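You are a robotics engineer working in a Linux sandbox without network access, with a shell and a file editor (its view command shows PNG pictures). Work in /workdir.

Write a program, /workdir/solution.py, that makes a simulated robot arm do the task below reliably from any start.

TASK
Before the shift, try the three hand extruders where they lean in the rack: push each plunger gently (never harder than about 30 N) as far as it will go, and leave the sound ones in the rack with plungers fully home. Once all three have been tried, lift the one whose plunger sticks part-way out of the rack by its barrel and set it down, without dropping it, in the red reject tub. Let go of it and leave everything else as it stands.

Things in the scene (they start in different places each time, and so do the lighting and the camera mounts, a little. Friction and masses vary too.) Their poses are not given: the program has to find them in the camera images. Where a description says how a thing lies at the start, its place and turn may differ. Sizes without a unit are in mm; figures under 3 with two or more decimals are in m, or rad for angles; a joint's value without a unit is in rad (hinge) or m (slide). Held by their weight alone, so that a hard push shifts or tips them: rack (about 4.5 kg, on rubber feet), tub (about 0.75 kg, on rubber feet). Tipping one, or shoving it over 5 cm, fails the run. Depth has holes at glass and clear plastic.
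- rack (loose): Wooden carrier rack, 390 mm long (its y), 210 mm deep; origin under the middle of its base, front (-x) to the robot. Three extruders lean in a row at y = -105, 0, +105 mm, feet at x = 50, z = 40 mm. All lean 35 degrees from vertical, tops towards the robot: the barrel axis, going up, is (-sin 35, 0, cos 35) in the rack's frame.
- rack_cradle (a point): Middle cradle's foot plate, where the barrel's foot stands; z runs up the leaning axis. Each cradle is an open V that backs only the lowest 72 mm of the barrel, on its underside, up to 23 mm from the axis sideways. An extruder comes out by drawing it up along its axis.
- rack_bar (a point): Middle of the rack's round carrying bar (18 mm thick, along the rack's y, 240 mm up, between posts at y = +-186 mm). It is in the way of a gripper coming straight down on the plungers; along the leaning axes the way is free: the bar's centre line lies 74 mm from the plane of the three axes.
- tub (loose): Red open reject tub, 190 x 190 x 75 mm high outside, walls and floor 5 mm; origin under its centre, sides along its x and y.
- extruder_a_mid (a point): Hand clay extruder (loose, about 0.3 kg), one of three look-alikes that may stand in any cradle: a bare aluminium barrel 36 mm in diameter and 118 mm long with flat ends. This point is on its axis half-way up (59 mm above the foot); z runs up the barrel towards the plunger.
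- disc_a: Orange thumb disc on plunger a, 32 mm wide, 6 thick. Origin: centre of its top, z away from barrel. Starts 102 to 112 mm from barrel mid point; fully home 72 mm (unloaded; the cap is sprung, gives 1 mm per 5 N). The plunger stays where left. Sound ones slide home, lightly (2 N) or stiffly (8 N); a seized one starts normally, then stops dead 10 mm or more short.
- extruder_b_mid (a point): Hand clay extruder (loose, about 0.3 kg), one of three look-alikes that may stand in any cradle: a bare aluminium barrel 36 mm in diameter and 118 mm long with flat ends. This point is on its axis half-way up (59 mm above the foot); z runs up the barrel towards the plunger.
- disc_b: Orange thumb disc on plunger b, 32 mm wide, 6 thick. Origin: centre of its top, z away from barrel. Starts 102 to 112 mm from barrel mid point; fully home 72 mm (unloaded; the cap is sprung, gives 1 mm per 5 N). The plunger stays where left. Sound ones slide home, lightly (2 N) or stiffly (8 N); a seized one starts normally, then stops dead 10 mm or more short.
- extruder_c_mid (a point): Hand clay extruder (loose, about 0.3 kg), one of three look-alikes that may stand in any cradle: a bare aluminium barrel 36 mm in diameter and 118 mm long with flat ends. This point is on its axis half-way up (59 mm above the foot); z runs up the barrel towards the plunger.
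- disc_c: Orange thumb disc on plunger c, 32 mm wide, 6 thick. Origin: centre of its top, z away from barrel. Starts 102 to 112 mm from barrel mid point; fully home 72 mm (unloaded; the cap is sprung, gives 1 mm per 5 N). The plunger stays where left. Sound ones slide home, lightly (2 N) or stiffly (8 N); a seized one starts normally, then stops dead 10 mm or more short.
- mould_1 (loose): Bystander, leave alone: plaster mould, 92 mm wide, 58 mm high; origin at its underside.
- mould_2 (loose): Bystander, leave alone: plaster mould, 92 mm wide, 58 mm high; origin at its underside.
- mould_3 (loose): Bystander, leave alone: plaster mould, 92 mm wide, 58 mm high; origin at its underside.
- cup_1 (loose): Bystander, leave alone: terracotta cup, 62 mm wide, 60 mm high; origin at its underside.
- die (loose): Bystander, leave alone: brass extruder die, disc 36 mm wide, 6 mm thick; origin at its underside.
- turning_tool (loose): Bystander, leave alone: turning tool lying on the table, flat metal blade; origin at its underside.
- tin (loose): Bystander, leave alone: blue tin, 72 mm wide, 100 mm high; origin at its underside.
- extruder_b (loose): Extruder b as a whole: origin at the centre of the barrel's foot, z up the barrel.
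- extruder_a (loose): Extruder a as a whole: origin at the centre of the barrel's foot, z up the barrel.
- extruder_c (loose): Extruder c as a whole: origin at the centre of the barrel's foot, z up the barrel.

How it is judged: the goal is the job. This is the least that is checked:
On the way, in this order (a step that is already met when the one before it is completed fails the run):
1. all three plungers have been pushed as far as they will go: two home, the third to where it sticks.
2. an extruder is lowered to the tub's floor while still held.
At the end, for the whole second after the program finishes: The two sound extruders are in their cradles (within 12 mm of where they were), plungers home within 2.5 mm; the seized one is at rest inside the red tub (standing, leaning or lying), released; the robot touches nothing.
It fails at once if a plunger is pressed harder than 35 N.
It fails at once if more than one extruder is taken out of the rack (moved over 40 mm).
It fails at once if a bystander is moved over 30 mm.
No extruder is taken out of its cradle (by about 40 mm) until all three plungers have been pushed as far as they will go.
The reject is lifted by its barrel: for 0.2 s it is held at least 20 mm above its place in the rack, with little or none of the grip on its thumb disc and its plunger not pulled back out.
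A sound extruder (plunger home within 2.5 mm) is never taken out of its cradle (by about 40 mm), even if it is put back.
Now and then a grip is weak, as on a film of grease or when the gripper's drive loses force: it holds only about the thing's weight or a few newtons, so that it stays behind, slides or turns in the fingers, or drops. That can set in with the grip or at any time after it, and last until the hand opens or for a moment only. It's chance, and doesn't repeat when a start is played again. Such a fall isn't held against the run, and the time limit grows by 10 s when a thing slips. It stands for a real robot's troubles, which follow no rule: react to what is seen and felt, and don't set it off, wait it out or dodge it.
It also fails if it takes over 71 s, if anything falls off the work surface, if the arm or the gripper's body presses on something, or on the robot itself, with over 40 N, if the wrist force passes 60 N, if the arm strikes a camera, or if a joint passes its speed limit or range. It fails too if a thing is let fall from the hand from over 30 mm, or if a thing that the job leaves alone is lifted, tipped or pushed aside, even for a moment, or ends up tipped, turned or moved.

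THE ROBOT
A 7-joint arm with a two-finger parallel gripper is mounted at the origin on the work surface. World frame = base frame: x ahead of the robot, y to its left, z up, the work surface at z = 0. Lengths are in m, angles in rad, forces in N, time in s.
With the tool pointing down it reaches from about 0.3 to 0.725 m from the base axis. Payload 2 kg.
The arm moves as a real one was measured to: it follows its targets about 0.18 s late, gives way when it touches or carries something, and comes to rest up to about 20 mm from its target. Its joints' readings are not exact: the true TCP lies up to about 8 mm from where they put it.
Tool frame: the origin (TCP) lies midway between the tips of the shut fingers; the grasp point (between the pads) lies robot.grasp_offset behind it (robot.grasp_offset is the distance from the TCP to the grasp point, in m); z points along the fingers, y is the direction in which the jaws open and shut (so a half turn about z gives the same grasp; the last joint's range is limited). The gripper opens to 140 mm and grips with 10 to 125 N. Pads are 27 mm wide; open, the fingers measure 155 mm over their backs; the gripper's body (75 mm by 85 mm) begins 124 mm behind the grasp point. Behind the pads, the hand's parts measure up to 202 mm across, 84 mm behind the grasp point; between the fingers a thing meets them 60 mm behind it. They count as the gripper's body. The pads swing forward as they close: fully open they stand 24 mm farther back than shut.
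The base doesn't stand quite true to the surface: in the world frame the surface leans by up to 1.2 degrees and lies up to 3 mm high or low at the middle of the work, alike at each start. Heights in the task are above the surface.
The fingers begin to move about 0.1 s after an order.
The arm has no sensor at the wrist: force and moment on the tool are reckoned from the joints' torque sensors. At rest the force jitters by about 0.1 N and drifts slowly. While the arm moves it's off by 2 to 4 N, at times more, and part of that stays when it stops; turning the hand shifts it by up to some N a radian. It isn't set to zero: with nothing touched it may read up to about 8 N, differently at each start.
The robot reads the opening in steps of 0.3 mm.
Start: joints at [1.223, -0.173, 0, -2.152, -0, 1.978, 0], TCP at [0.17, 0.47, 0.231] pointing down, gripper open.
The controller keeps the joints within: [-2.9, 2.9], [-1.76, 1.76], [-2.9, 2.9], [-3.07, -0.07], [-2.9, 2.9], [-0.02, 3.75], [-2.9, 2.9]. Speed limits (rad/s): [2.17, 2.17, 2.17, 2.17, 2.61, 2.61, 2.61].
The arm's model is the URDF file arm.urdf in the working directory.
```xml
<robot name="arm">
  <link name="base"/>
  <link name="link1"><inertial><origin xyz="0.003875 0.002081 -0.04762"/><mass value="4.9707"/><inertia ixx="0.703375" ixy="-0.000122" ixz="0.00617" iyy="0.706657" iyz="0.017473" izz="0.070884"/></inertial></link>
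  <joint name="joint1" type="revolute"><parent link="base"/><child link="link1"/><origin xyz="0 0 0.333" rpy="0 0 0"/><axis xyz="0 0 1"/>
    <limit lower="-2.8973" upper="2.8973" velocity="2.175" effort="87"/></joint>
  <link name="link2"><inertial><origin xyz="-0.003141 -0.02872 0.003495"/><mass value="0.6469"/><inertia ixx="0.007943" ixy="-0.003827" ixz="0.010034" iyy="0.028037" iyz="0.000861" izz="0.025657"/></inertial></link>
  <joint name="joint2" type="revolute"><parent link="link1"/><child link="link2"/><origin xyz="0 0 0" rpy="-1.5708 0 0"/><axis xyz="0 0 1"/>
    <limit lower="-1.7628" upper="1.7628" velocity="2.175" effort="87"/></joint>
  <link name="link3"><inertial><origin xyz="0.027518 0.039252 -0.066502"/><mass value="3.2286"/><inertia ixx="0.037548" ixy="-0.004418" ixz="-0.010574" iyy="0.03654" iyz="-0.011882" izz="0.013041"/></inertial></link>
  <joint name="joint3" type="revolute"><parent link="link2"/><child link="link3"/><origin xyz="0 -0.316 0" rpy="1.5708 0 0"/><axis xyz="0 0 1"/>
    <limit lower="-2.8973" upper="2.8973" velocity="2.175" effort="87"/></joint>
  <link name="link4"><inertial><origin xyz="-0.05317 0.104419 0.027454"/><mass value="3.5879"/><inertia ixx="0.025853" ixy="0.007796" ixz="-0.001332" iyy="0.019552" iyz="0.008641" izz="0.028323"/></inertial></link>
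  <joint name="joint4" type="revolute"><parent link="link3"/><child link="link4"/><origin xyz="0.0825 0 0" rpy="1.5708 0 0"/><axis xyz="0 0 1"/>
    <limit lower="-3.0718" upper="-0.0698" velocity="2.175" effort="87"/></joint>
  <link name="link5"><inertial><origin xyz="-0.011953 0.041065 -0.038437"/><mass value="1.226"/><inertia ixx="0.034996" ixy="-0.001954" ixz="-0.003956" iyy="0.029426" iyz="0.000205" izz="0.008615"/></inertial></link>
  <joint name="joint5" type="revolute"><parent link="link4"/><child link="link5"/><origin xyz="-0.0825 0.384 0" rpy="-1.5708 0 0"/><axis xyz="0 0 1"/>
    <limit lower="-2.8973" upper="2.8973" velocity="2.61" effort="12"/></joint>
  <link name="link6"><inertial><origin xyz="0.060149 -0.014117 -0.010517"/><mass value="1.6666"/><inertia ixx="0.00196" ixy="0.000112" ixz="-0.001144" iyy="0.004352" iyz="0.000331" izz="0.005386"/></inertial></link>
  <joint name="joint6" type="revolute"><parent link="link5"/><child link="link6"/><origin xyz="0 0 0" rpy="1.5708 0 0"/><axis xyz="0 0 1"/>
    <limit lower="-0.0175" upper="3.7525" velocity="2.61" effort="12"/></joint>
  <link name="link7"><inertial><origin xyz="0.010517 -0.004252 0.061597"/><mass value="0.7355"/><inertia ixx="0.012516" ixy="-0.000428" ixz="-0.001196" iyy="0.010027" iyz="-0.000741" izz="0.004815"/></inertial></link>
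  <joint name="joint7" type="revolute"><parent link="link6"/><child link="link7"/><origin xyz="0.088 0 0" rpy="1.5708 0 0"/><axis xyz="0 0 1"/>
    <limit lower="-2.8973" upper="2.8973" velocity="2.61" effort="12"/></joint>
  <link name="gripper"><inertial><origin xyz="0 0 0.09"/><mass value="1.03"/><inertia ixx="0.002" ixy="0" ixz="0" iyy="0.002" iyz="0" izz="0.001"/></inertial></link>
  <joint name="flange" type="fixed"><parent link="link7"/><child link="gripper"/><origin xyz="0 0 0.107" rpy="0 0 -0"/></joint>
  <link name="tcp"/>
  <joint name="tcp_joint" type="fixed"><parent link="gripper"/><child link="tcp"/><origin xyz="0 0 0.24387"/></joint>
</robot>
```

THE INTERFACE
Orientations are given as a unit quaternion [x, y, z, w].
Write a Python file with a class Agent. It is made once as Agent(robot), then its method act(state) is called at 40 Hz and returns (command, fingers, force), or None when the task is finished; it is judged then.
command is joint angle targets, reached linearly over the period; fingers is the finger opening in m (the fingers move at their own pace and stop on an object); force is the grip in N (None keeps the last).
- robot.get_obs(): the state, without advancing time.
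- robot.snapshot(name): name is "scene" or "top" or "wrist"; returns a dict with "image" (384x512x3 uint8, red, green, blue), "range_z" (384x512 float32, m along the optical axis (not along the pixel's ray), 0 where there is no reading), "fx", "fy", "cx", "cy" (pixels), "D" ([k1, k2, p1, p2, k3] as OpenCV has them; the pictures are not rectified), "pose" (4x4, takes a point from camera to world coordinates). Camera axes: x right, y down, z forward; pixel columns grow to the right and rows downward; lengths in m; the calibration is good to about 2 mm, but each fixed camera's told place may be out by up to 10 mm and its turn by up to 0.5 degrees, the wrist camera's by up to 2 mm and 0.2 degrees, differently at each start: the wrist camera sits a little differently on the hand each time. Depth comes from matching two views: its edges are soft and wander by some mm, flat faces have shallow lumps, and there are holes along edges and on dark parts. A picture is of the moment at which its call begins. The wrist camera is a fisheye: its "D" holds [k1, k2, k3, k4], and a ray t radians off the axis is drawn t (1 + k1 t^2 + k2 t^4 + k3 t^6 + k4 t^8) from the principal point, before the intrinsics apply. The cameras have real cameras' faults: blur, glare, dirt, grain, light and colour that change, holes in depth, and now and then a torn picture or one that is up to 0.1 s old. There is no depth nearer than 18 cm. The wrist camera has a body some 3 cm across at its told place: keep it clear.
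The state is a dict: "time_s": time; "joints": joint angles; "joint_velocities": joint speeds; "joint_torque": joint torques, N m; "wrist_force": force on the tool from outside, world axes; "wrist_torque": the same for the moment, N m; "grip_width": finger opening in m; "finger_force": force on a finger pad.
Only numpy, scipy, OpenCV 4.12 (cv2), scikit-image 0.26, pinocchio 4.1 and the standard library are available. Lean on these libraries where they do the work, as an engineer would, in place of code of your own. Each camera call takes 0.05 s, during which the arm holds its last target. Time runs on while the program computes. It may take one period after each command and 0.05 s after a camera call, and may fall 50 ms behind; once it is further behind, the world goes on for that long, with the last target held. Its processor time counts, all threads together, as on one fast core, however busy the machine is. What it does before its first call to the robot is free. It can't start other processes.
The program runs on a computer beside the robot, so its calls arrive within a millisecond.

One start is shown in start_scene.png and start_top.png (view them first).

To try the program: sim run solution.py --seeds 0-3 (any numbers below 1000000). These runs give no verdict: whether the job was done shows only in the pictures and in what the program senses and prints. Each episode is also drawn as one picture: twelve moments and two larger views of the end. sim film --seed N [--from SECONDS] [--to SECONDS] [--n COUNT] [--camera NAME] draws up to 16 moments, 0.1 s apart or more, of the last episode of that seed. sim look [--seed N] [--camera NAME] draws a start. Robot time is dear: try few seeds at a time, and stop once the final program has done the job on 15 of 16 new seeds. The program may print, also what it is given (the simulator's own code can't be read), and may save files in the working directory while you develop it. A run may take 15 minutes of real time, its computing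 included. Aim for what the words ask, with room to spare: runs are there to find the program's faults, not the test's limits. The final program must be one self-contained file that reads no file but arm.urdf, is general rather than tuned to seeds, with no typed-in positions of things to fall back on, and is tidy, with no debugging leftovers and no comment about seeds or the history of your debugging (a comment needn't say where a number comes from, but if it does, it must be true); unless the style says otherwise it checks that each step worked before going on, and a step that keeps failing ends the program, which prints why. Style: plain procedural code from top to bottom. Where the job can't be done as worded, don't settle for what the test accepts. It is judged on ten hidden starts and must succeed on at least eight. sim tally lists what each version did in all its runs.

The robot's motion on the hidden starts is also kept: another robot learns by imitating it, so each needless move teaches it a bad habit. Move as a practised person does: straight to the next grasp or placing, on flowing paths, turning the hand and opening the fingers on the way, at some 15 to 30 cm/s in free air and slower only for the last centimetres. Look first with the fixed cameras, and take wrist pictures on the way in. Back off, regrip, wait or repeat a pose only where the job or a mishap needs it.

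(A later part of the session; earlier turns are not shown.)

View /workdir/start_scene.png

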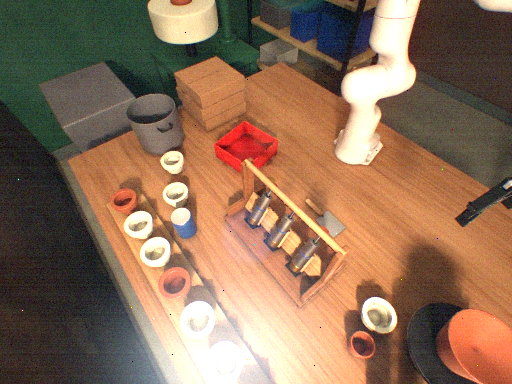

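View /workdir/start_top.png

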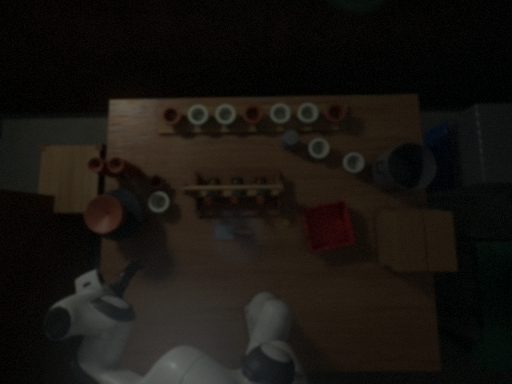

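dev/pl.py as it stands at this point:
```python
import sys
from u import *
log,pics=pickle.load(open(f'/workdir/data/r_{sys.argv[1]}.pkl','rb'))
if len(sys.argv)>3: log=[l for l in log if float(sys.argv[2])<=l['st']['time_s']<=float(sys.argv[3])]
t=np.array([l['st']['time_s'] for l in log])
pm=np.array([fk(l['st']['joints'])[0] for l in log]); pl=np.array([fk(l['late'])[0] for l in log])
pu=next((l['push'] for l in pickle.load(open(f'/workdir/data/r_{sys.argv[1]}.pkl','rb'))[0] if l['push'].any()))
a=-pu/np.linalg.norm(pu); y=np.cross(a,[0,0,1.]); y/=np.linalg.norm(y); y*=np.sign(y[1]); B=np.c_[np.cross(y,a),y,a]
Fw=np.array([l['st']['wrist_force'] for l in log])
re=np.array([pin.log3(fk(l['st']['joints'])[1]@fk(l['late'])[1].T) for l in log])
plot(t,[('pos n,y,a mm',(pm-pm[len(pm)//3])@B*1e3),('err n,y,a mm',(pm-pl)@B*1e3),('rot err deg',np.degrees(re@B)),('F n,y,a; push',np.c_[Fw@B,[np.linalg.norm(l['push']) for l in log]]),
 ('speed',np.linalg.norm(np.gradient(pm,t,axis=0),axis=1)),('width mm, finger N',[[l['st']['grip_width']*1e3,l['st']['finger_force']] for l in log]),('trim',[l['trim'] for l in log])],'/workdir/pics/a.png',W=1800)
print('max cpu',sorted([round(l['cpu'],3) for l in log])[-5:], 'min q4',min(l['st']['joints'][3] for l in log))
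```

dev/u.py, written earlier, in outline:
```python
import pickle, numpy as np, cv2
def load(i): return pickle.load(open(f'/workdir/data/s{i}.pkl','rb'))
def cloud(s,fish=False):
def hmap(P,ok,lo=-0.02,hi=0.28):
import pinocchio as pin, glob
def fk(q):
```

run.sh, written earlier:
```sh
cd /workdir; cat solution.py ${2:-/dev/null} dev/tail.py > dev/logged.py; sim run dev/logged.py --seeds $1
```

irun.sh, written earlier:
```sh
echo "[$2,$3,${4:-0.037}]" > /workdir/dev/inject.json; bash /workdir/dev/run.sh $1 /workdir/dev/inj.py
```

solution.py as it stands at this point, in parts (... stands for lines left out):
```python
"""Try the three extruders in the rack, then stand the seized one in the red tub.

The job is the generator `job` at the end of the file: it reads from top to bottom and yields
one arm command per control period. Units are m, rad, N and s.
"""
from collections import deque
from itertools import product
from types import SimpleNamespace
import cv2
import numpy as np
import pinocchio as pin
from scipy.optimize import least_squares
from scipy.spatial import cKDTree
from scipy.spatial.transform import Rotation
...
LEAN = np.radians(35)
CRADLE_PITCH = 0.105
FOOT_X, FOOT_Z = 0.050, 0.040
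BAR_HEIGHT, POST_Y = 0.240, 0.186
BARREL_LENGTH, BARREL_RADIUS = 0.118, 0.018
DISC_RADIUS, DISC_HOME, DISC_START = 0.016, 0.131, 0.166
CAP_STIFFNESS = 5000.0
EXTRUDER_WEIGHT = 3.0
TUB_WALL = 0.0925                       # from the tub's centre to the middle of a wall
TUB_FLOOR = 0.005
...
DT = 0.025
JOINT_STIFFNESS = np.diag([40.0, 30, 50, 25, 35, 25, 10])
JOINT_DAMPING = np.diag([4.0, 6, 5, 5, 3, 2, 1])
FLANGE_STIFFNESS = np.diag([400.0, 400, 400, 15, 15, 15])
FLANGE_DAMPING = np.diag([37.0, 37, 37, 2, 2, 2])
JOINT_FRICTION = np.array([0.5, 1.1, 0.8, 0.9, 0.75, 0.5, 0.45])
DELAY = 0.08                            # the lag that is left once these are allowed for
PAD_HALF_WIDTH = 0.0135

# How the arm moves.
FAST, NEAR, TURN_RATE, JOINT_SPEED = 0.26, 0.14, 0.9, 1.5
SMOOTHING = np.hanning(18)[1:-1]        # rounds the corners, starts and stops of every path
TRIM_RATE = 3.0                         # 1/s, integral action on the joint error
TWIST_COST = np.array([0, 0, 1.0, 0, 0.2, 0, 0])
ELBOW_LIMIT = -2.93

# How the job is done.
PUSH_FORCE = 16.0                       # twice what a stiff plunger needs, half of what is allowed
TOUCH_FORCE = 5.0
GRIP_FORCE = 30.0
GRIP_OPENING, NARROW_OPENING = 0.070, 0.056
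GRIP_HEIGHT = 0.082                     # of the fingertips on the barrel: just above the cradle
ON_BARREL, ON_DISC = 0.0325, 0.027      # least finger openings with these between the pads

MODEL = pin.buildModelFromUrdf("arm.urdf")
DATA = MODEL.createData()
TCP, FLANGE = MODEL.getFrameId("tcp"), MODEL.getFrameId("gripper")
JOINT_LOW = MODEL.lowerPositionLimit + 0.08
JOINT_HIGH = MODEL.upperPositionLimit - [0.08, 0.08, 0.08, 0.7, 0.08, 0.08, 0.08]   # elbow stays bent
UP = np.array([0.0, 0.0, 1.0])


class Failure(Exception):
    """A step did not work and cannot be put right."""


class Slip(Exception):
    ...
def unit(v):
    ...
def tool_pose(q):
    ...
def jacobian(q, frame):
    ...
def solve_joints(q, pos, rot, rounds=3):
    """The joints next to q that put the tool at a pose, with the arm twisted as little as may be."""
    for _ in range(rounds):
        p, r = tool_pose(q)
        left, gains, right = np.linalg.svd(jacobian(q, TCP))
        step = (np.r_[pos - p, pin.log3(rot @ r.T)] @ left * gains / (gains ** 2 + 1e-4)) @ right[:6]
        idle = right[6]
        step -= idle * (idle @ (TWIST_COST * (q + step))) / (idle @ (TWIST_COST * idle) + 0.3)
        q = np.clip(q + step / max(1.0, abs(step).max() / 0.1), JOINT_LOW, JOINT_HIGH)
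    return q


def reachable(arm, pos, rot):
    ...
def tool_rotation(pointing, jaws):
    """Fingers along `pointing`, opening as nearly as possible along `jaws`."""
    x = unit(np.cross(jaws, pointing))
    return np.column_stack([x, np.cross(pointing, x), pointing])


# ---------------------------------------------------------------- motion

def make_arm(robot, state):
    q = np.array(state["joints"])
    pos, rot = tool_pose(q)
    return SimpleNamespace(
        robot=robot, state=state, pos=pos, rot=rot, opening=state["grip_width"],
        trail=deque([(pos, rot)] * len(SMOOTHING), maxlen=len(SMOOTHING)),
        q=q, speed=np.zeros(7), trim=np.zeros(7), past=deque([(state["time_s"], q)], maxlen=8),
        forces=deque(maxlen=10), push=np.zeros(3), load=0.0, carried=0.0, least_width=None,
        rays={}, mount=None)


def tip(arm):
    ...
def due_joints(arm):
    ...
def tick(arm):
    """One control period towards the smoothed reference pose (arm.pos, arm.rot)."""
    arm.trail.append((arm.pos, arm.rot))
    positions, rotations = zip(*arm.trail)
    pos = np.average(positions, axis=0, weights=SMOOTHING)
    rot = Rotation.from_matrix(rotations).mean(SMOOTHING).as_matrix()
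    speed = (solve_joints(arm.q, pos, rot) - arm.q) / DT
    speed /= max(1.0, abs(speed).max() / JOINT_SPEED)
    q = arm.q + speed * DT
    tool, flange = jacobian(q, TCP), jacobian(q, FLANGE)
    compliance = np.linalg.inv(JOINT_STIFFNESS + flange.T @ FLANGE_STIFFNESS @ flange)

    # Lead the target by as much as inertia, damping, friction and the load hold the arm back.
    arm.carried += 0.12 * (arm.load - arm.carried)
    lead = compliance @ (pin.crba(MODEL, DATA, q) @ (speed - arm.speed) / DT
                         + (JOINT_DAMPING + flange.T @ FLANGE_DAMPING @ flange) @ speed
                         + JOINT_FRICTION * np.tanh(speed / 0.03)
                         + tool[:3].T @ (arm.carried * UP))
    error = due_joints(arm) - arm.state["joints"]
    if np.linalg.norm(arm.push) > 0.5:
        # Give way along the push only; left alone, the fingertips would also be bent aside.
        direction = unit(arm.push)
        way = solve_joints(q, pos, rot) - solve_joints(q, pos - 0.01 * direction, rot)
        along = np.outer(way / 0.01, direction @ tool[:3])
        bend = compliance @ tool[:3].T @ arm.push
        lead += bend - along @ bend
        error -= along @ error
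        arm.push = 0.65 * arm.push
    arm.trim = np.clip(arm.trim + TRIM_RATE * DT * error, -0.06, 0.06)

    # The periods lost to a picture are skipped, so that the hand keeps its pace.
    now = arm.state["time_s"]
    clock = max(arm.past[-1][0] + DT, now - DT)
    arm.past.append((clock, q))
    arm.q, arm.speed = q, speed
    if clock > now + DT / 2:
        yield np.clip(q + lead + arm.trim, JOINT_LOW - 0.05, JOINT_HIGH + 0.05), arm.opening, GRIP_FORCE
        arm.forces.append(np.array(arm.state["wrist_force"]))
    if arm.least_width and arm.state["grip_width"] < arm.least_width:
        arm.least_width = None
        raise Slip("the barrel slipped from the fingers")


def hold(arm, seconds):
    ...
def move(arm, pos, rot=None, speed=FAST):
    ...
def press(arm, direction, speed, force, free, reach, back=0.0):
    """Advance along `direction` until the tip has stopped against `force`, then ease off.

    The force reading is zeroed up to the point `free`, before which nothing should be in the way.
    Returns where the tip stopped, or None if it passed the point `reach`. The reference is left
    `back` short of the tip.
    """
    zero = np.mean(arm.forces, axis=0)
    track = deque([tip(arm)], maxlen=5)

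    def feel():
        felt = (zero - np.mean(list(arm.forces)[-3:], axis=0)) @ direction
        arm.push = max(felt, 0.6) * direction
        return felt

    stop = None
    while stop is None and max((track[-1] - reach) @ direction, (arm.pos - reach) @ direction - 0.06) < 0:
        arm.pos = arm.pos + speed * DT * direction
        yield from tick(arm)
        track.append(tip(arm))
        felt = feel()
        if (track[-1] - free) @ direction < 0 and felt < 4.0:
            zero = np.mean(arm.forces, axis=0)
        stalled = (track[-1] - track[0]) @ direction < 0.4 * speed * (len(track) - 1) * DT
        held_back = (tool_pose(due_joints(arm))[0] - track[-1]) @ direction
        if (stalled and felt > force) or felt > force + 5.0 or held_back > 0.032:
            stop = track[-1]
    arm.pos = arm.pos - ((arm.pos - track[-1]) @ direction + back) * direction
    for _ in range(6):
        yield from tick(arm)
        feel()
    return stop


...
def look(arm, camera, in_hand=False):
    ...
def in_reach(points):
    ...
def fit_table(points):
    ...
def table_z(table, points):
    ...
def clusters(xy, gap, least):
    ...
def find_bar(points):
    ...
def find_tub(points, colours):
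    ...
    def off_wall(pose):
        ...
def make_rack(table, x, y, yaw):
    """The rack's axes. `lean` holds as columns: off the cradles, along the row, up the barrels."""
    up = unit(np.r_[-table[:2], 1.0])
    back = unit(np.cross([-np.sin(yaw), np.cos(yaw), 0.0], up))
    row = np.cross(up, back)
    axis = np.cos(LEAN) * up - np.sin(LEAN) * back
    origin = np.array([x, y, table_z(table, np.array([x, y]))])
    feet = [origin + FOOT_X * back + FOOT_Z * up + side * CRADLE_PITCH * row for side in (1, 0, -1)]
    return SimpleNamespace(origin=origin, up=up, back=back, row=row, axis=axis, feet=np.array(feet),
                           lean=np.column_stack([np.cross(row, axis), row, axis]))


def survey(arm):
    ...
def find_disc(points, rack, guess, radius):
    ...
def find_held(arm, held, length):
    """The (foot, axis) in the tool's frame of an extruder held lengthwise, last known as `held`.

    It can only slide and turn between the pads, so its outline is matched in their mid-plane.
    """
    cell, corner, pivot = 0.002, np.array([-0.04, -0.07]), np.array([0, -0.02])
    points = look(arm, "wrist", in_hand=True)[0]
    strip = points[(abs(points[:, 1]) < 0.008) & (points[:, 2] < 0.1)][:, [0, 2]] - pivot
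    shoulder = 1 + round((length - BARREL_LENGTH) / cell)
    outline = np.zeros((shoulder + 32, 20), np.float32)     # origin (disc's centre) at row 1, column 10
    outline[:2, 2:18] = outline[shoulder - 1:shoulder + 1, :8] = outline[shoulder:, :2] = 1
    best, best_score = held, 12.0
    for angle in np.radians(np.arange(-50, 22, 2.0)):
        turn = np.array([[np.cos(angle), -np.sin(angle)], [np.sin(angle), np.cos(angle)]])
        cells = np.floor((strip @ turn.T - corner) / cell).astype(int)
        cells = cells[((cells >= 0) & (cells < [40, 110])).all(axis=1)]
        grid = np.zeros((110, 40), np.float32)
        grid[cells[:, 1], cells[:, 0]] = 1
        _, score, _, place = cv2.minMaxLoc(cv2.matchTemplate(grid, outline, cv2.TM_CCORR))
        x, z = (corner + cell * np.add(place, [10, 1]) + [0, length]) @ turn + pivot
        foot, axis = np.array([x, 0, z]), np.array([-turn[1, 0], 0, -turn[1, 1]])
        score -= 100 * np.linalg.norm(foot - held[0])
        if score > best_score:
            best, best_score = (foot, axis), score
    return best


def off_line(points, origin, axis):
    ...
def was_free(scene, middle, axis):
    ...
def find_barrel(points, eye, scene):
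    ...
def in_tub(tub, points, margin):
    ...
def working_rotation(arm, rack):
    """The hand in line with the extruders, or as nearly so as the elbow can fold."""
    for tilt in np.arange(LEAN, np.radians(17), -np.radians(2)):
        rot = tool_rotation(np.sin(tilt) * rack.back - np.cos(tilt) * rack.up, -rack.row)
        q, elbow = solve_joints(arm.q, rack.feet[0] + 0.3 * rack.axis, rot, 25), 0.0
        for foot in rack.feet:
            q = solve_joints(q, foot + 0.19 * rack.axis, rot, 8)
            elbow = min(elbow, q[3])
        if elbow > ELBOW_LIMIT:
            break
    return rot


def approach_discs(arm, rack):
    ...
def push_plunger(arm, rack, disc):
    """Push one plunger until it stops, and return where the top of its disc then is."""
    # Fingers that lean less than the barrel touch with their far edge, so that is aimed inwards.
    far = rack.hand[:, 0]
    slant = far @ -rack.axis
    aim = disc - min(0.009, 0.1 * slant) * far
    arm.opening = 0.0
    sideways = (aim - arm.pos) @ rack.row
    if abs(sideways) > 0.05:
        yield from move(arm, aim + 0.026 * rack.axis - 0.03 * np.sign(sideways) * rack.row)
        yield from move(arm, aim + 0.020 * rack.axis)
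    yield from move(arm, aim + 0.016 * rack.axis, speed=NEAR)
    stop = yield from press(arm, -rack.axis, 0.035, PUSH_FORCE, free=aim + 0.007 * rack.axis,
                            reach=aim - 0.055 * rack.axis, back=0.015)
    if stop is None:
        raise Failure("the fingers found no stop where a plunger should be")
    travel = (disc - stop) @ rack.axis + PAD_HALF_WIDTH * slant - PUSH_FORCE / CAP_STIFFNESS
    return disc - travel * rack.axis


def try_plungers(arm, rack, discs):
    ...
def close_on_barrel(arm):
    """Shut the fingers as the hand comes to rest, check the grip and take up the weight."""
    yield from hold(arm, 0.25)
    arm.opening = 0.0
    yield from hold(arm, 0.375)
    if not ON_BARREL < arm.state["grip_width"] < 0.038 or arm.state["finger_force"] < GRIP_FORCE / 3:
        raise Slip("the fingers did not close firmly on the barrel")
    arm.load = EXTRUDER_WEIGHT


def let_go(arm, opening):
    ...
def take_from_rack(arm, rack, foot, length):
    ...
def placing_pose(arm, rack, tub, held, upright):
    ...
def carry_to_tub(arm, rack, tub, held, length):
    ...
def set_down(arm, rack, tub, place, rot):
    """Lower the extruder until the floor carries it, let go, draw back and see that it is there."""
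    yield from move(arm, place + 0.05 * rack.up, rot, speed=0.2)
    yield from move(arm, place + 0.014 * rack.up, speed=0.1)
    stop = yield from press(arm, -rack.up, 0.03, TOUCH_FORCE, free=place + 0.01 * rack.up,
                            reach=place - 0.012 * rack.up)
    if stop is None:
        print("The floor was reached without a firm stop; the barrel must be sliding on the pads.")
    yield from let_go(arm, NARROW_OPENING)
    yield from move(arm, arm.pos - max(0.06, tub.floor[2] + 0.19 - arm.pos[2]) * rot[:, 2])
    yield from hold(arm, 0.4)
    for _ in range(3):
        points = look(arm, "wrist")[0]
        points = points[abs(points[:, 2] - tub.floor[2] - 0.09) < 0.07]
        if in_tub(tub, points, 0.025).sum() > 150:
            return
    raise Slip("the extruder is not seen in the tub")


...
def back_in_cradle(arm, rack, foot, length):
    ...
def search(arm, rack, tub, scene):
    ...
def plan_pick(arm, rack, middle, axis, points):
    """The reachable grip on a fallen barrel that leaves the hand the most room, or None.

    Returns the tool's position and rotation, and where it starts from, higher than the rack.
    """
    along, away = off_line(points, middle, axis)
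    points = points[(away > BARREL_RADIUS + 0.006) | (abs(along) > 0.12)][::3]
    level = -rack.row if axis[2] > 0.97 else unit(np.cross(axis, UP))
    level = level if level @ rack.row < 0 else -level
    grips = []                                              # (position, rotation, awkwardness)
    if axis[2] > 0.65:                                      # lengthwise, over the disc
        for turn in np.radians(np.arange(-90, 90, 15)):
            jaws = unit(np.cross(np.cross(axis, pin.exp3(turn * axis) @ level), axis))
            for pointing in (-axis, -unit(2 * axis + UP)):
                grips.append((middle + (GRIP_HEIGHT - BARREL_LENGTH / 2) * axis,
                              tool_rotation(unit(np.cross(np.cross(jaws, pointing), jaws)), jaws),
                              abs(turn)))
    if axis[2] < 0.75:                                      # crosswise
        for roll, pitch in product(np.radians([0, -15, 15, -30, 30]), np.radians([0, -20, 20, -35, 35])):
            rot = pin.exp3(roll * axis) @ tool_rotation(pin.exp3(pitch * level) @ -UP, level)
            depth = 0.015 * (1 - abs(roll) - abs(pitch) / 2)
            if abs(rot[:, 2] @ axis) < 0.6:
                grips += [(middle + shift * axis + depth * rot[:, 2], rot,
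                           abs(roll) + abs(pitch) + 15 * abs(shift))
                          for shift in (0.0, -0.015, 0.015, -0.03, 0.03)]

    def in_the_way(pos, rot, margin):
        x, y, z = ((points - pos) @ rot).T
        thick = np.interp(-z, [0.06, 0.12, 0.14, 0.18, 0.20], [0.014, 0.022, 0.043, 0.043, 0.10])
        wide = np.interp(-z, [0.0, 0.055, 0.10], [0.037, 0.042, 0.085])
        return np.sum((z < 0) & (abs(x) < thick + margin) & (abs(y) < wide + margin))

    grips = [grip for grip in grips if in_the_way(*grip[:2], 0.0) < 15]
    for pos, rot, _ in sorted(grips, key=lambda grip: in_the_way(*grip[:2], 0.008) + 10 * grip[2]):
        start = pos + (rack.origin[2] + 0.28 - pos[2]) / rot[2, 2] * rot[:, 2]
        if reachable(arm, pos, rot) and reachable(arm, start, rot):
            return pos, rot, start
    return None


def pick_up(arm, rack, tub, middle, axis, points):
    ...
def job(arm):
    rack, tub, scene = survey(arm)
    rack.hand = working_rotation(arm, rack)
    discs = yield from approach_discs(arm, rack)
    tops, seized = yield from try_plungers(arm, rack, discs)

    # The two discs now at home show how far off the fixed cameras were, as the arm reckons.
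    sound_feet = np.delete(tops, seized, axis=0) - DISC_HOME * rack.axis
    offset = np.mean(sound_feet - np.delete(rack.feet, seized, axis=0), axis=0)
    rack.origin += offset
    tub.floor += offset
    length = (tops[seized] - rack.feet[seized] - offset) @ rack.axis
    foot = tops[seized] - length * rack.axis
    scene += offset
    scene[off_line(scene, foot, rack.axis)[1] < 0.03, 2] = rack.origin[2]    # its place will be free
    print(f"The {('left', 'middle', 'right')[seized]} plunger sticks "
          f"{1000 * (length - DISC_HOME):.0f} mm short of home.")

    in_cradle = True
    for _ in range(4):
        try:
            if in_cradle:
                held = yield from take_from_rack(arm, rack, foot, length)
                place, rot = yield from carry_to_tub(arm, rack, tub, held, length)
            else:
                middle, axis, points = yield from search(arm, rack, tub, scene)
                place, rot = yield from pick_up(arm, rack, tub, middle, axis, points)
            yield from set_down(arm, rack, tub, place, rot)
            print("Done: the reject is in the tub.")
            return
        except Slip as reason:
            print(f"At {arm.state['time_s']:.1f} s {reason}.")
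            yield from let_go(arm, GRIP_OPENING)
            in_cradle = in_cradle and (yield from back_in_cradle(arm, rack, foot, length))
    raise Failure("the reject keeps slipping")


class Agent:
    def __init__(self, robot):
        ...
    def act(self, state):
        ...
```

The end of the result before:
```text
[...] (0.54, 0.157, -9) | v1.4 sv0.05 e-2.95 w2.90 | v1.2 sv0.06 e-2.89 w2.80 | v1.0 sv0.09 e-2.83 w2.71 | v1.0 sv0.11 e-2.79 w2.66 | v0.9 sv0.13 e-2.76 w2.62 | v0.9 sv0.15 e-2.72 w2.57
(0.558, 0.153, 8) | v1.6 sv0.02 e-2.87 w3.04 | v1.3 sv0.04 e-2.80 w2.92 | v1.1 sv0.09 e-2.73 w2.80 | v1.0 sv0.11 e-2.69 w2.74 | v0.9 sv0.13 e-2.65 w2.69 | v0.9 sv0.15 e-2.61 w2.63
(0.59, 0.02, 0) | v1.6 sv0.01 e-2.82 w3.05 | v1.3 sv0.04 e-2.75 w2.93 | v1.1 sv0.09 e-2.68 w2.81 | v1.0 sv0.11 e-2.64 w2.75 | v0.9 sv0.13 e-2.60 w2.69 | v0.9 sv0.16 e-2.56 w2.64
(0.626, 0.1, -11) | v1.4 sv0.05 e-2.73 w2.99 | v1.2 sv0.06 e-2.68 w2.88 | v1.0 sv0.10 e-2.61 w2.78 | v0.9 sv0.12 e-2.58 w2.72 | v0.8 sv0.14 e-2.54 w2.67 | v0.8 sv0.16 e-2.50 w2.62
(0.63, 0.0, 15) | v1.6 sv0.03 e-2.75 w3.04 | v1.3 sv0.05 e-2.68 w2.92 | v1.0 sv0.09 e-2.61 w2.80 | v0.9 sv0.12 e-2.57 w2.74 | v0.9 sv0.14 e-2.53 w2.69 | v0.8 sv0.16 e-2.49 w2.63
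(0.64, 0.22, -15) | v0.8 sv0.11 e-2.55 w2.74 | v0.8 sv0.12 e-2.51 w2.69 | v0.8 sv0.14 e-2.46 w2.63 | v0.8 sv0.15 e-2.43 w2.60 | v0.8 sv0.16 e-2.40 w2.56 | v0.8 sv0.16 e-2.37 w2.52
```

```bash
cd /workdir; cat > dev/ed7.py <<'E'
s=open('solution.py').read()
def between(a,b,new):
    global s
    i=s.index(a); j=s.index(b,i); s=s[:i]+new+s[j:]
def rep(a,b):
    global s
    assert a in s,a; s=s.replace(a,b)
rep('''    """The hand in line with the extruders, or as nearly so as the elbow can fold."""
    for tilt in np.arange(LEAN, np.radians(17), -np.radians(2)):
''','''    """The hand leaning with the extruders, enough to pass under the bar.

    Fully in line with them the wrist would be stretched out straight, where it moves badly. With
    the rack close by, the hand leans less still, as the elbow cannot fold any further.
    """
    for tilt in np.radians([26, 24, 22, 20]):
''')
rep("TWIST_COST = np.array([0, 0, 1.0, 0, 0.2, 0, 0])\nELBOW_LIMIT = -2.93","TWIST_COST = np.array([0, 0, 1.0, 0, 0.2, 0, 0])    # keeps the upper arm and forearm untwisted\nELBOW_LIMIT = -2.93")
rep("JOINT_HIGH = MODEL.upperPositionLimit - [0.08, 0.08, 0.08, 0.7, 0.08, 0.08, 0.08]   # elbow stays bent\n","JOINT_HIGH = MODEL.upperPositionLimit - 0.08\nJOINT_HIGH[3] = -0.8                    # the elbow stays bent\n")
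rep('"""The joints next to q that put the tool at a pose, with the arm twisted as little as may be."""','"""The joints next to q that put the tool at a pose, with the arm twisted least."""')
rep("        step = (np.r_[pos - p, pin.log3(rot @ r.T)] @ left * gains / (gains ** 2 + 1e-4)) @ right[:6]\n","        error = np.r_[pos - p, pin.log3(rot @ r.T)]\n        step = (error @ left * gains / (gains ** 2 + 1e-4)) @ right[:6]\n")
rep("        yield np.clip(q + lead + arm.trim, JOINT_LOW - 0.05, JOINT_HIGH + 0.05), arm.opening, GRIP_FORCE\n","        command = np.clip(q + lead + arm.trim, JOINT_LOW - 0.05, JOINT_HIGH + 0.05)\n        yield command, arm.opening, GRIP_FORCE\n")
rep("    while stop is None and max((track[-1] - reach) @ direction, (arm.pos - reach) @ direction - 0.06) < 0:\n","    for _ in range(round(((reach - arm.pos) @ direction + 0.06) / (speed * DT))):\n")
rep("            stop = track[-1]\n","            stop = track[-1]\n        if stop is not None or (track[-1] - reach) @ direction > 0:\n            break\n")
rep('''reach=place - 0.012 * rack.up)
    if stop is None:
        print("The floor was reached without a firm stop; the barrel must be sliding on the pads.")
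''','''reach=place - 0.045 * rack.up)
    if stop is None:
        raise Failure("the tub's floor was not felt")
''')
between("        for turn in np.radians(np.arange(-90, 90, 15)):","    if axis[2] < 0.75:",'''        pos = middle + (GRIP_HEIGHT - BARREL_LENGTH / 2) * axis
        grips.append((pos, tool_rotation(-unit(2 * axis + UP), level), 0.1))
        grips += [(pos, tool_rotation(-axis, pin.exp3(turn * axis) @ level), abs(turn))
                  for turn in np.radians(np.arange(-90, 90, 15))]
''')
rep("        for roll, pitch in product(np.radians([0, -15, 15, -30, 30]), np.radians([0, -20, 20, -35, 35])):\n","        for roll, pitch in product((0, -0.25, 0.25, -0.5, 0.5), (0, -0.35, 0.35, -0.6, 0.6)):\n")
rep("    return SimpleNamespace(origin=origin, up=up, back=back, row=row, axis=axis, feet=np.array(feet),","    return SimpleNamespace(origin=origin, up=up, back=back, row=row, axis=axis, feet=np.array(feet),")
rep("rack.origin[2]    # its place will be free","rack.origin[2]   # it will be gone")
rep("    outline = np.zeros((shoulder + 32, 20), np.float32)     # origin (disc's centre) at row 1, column 10\n","    outline = np.zeros((shoulder + 32, 20), np.float32)     # the disc's centre is at row 1, col 10\n")
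rep("    # Fingers that lean less than the barrel touch with their far edge, so that is aimed inwards.","    # The fingers lean less than the barrel and touch with their far edge: aim that at the middle.")
rep('''def make_arm(robot, state):
''','''def make_arm(robot, state):
    """Everything kept between control periods.

    The steps set pos and rot (the tool's reference pose), opening, load (the weight carried),
    push (the force being applied) and least_width (a narrower grip raises Slip).
    """
''')
rep("""GRIP_FORCE / 3:
        raise Slip("the fingers did not""","""GRIP_FORCE / 3:
        raise Slip("the fingers did not""")
rep('''    if not ON_BARREL < arm.state["grip_width"] < 0.038 or arm.state["finger_force"] < GRIP_FORCE / 3:
''','''    width, force = arm.state["grip_width"], arm.state["finger_force"]
    if not ON_BARREL < width < 2 * BARREL_RADIUS + 0.002 or force < GRIP_FORCE / 3:
''')
rep('"""Try the three extruders in the rack, then stand the seized one in the red tub.','"""Try the three extruders in the rack, then set the seized one down in the red tub.')
open('solution.py','w').write(s)
E
python dev/ed7.py; awk 'length>100{print FILENAME":"FNR": "length}' solution.py; bash dev/run.sh 12; (cd dev; python pl.py 92783); bash dev/irun.sh 13 2.45 0.4;  bash dev/irun.sh 9 1.6 0.05 0.0358
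```

View /workdir/pics/a.png

```text
seed 12: ran (19.95 s)
  peaks (forces smoothed over 0.04 s; joint_speed as a share of its limit): {'wrist_N': 20.58, 'joint_speed': 0.53}
  printed:
    The left plunger sticks 12 mm short of home.
    Done: the reject is in the tub.
    log 92783
seed 12 drawn, picture: /workdir/pics/film_38_12.png
1 run
max cpu [0.013, 0.015, 0.016, 0.019, 0.138] min q4 -2.5295963551144918
seed 13: ran (28.57 s, 1.95 s of it while the program computed)
  peaks (forces smoothed over 0.04 s; joint_speed as a share of its limit): {'wrist_N': 19.09, 'joint_speed': 0.74}
  printed:
    The middle plunger sticks 12 mm short of home.
    grip at 12.575 inject 2.45 0.4
    The barrel has shifted in the fingers; allowing for it.
    At 15.6 s the barrel slipped from the fingers.
    Done: the reject is in the tub.
    log 51448
seed 13 drawn, picture: /workdir/pics/film_39_13.png
1 run
seed 9: ran (17.87 s)
  peaks (forces smoothed over 0.04 s; joint_speed as a share of its limit): {'wrist_N': 20.36, 'joint_speed': 0.59}
  printed:
    The middle plunger sticks 12 mm short of home.
    grip at 11.35 inject 1.6 0.05
    Done: the reject is in the tub.
    log 76528
seed 9 drawn, picture: /workdir/pics/film_40_9.png
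1 run
```

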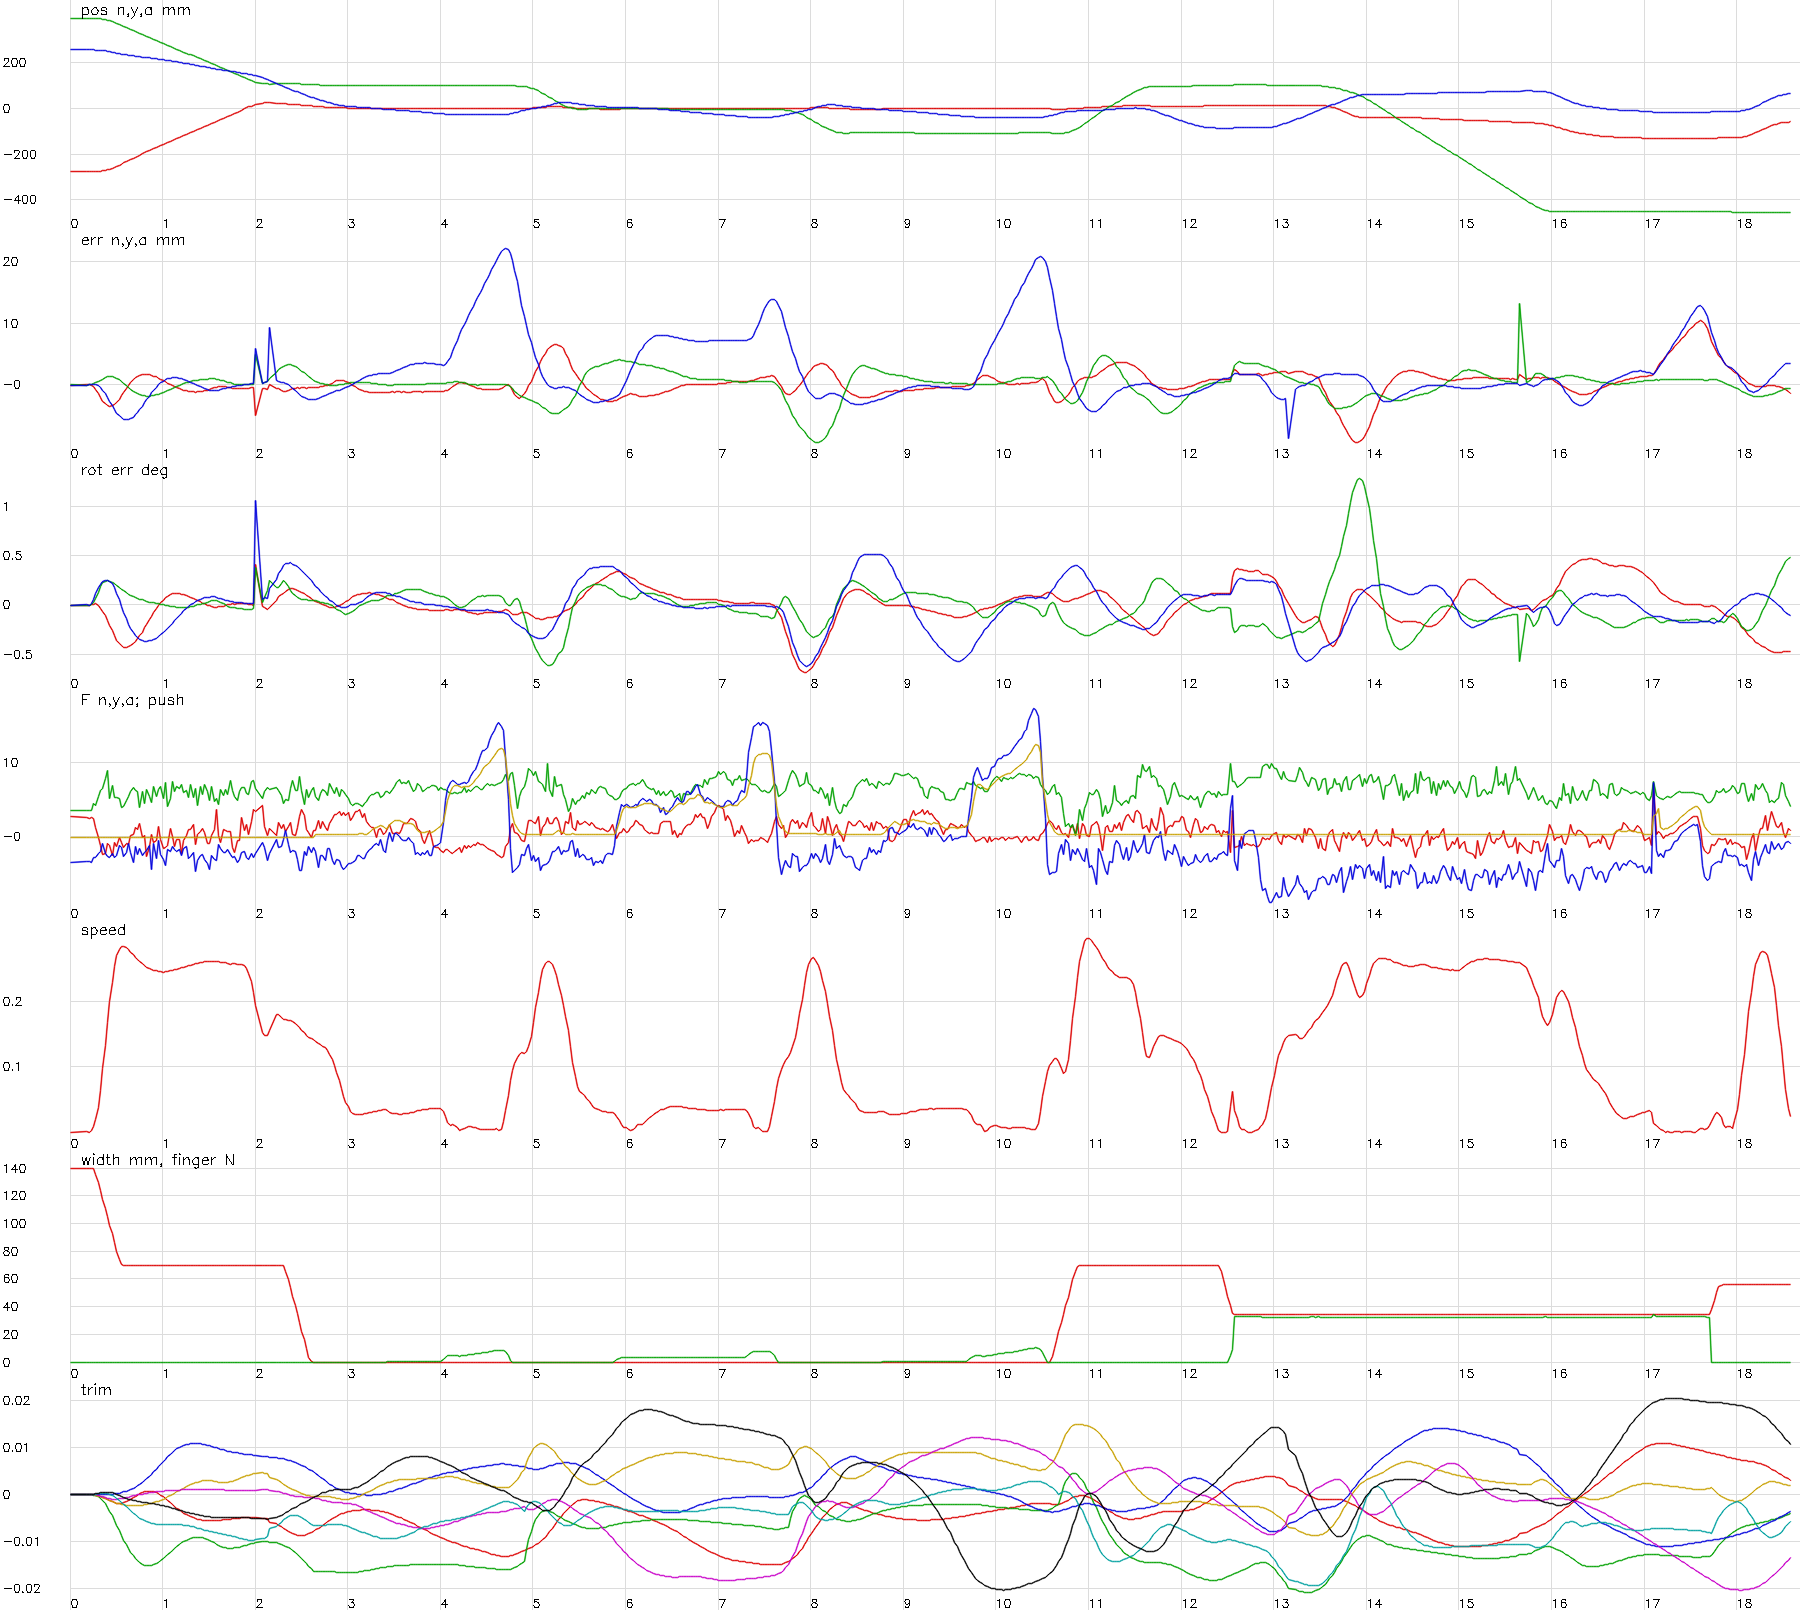

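View /workdir/pics/film_39_13.png

```bash
cd /workdir/dev; cat > t7.py <<'E'
import os,sys,time; os.chdir('/workdir'); sys.path.insert(0,'/workdir')
from u import *; import solution as S
class R:
    def __init__(s,p): s.p=p; s.n=-1
    def snapshot(s,n): s.n+=1; return s.p[s.n][2]
    def get_obs(s): return s.p[s.n][1]
for key in sys.argv[1:]:
    log,pics=pickle.load(open(f'data/r_{key}.pkl','rb')); r=R(pics); arm=S.make_arm(r,pics[0][1]); rack,tub,_=S.survey(arm); print(key)
    k1=max(i for i,p in enumerate(pics) if p[1]['time_s']<5)
    for k in (k1,k1+1):
        r.n=k-1; pts=S.look(arm,'wrist')[0]; o=[]
        for f in rack.feet:
            d=S.find_disc(pts,rack,f+(0.166 if k==k1 else 0.131)*rack.axis,0.03)
            if d is None: o.append(None); continue
            L=(pts-d)@rack.lean*1e3; rr=np.hypot(L[:,0],L[:,1]); sh=L[(rr>9)&(rr<17)&(L[:,2]<-9)&(L[:,2]>-60),2]
            h,e=np.histogram(sh,np.arange(-60,-8,1.)); o.append(f"{((d-f)@rack.lean*1e3).round(1)} shoulder {e[h.argmax()]+.5} ({h.max()})")
        print('  ',round(pics[k][1]['time_s'],1),*o,sep=' | ')
    # closest approach of hand body corner to the bar
    bar=rack.origin+0.24*rack.up; m=9
    for l in log:
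        p,Rr=fk(l['st']['joints']); 
        if abs((p-bar)@rack.row)>0.2 or l['st']['time_s']>15: continue
        b=(bar+((p-bar)@rack.row)*rack.row-p)@Rr; m=min(m,np.hypot(max(abs(b[0])-0.0425,0),max(b[2]+0.143,0))-0.009,np.hypot(max(abs(b[0])-0.02,0),max(b[2],0))-0.009)
    print('   bar clearance mm',round(m*1e3))
E
python t7.py 92783 51448 76528
```

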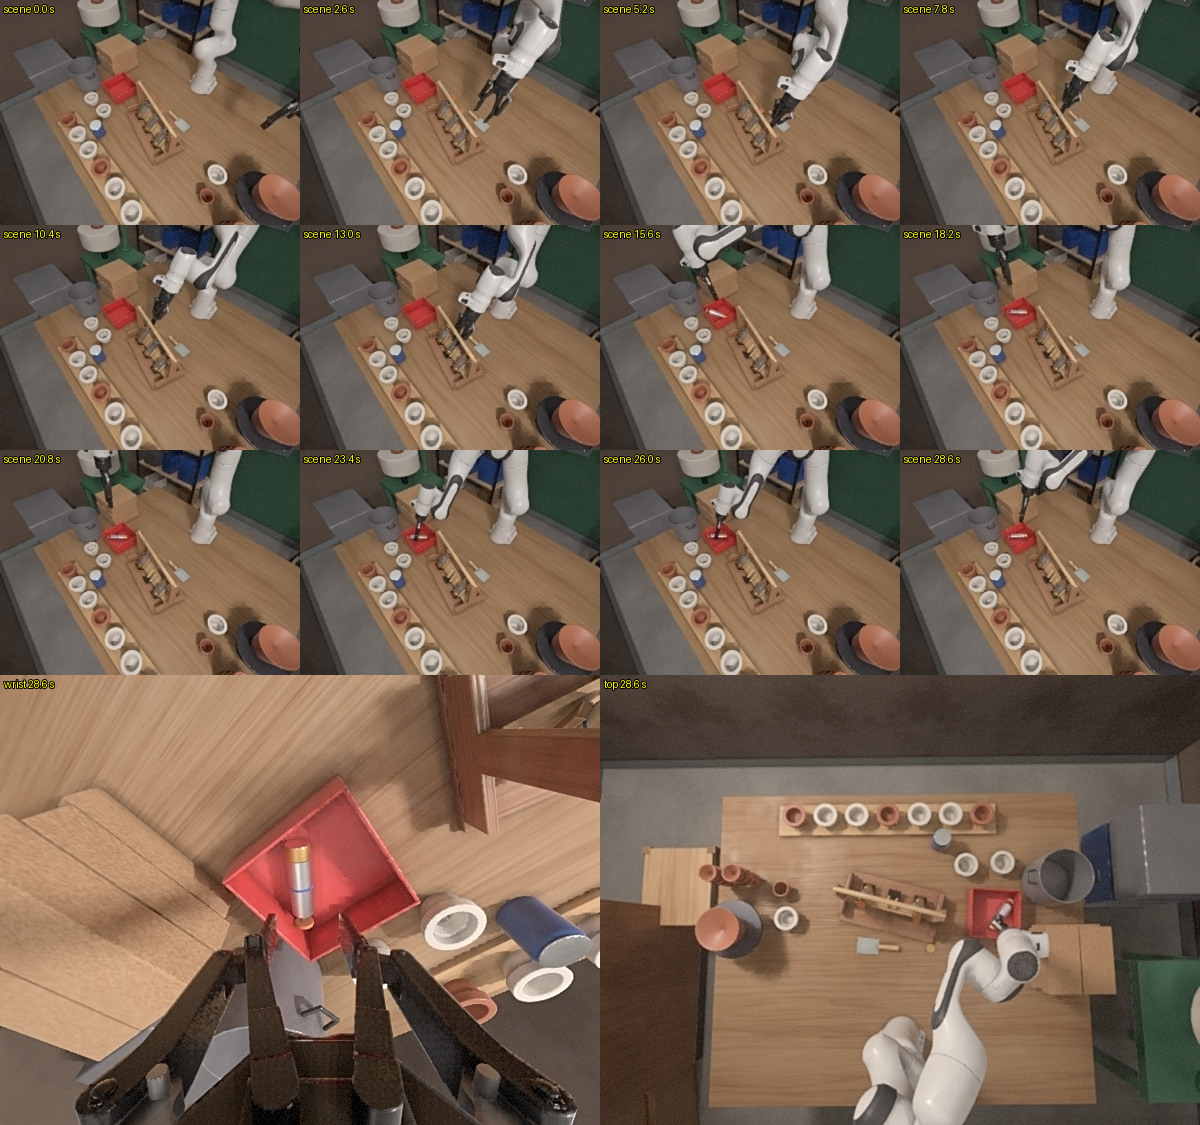

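```text
92783
   | 2.1 | [  5.1  -6.4 167.8] shoulder -32.5 (3) | [  4.8  -5.5 176.6] shoulder -52.5 (54) | [  5.1  -4.  168.4] shoulder -43.5 (48)
   | 13.2 | None | [  2.8  -1.1 137. ] shoulder -12.5 (110) | None
   bar clearance mm 20
51448
   | 2.6 | [  4.4  -2.9 164.4] shoulder -9.5 (6) | [  3.7  -1.6 166.6] shoulder -48.5 (108) | [  3.1  -1.1 170.7] shoulder -52.5 (113)
   | 13.1 | [  1.2  -3.2 131.6] shoulder -13.5 (67) | None | [  0.5  -0.1 131.7] shoulder -12.5 (98)
   bar clearance mm 15
76528
   | 1.6 | [  0.8  -6.  169.8] shoulder -18.5 (3) | [  0.8  -4.8 170.2] shoulder -46.5 (46) | [  2.   -3.1 168.7] shoulder -45.5 (68)
   | 11.8 | [ -1.4  -4.3 135.5] shoulder -13.5 (87) | None | [ -0.1  -0.3 135.6] shoulder -12.5 (114)
   bar clearance mm 20
```

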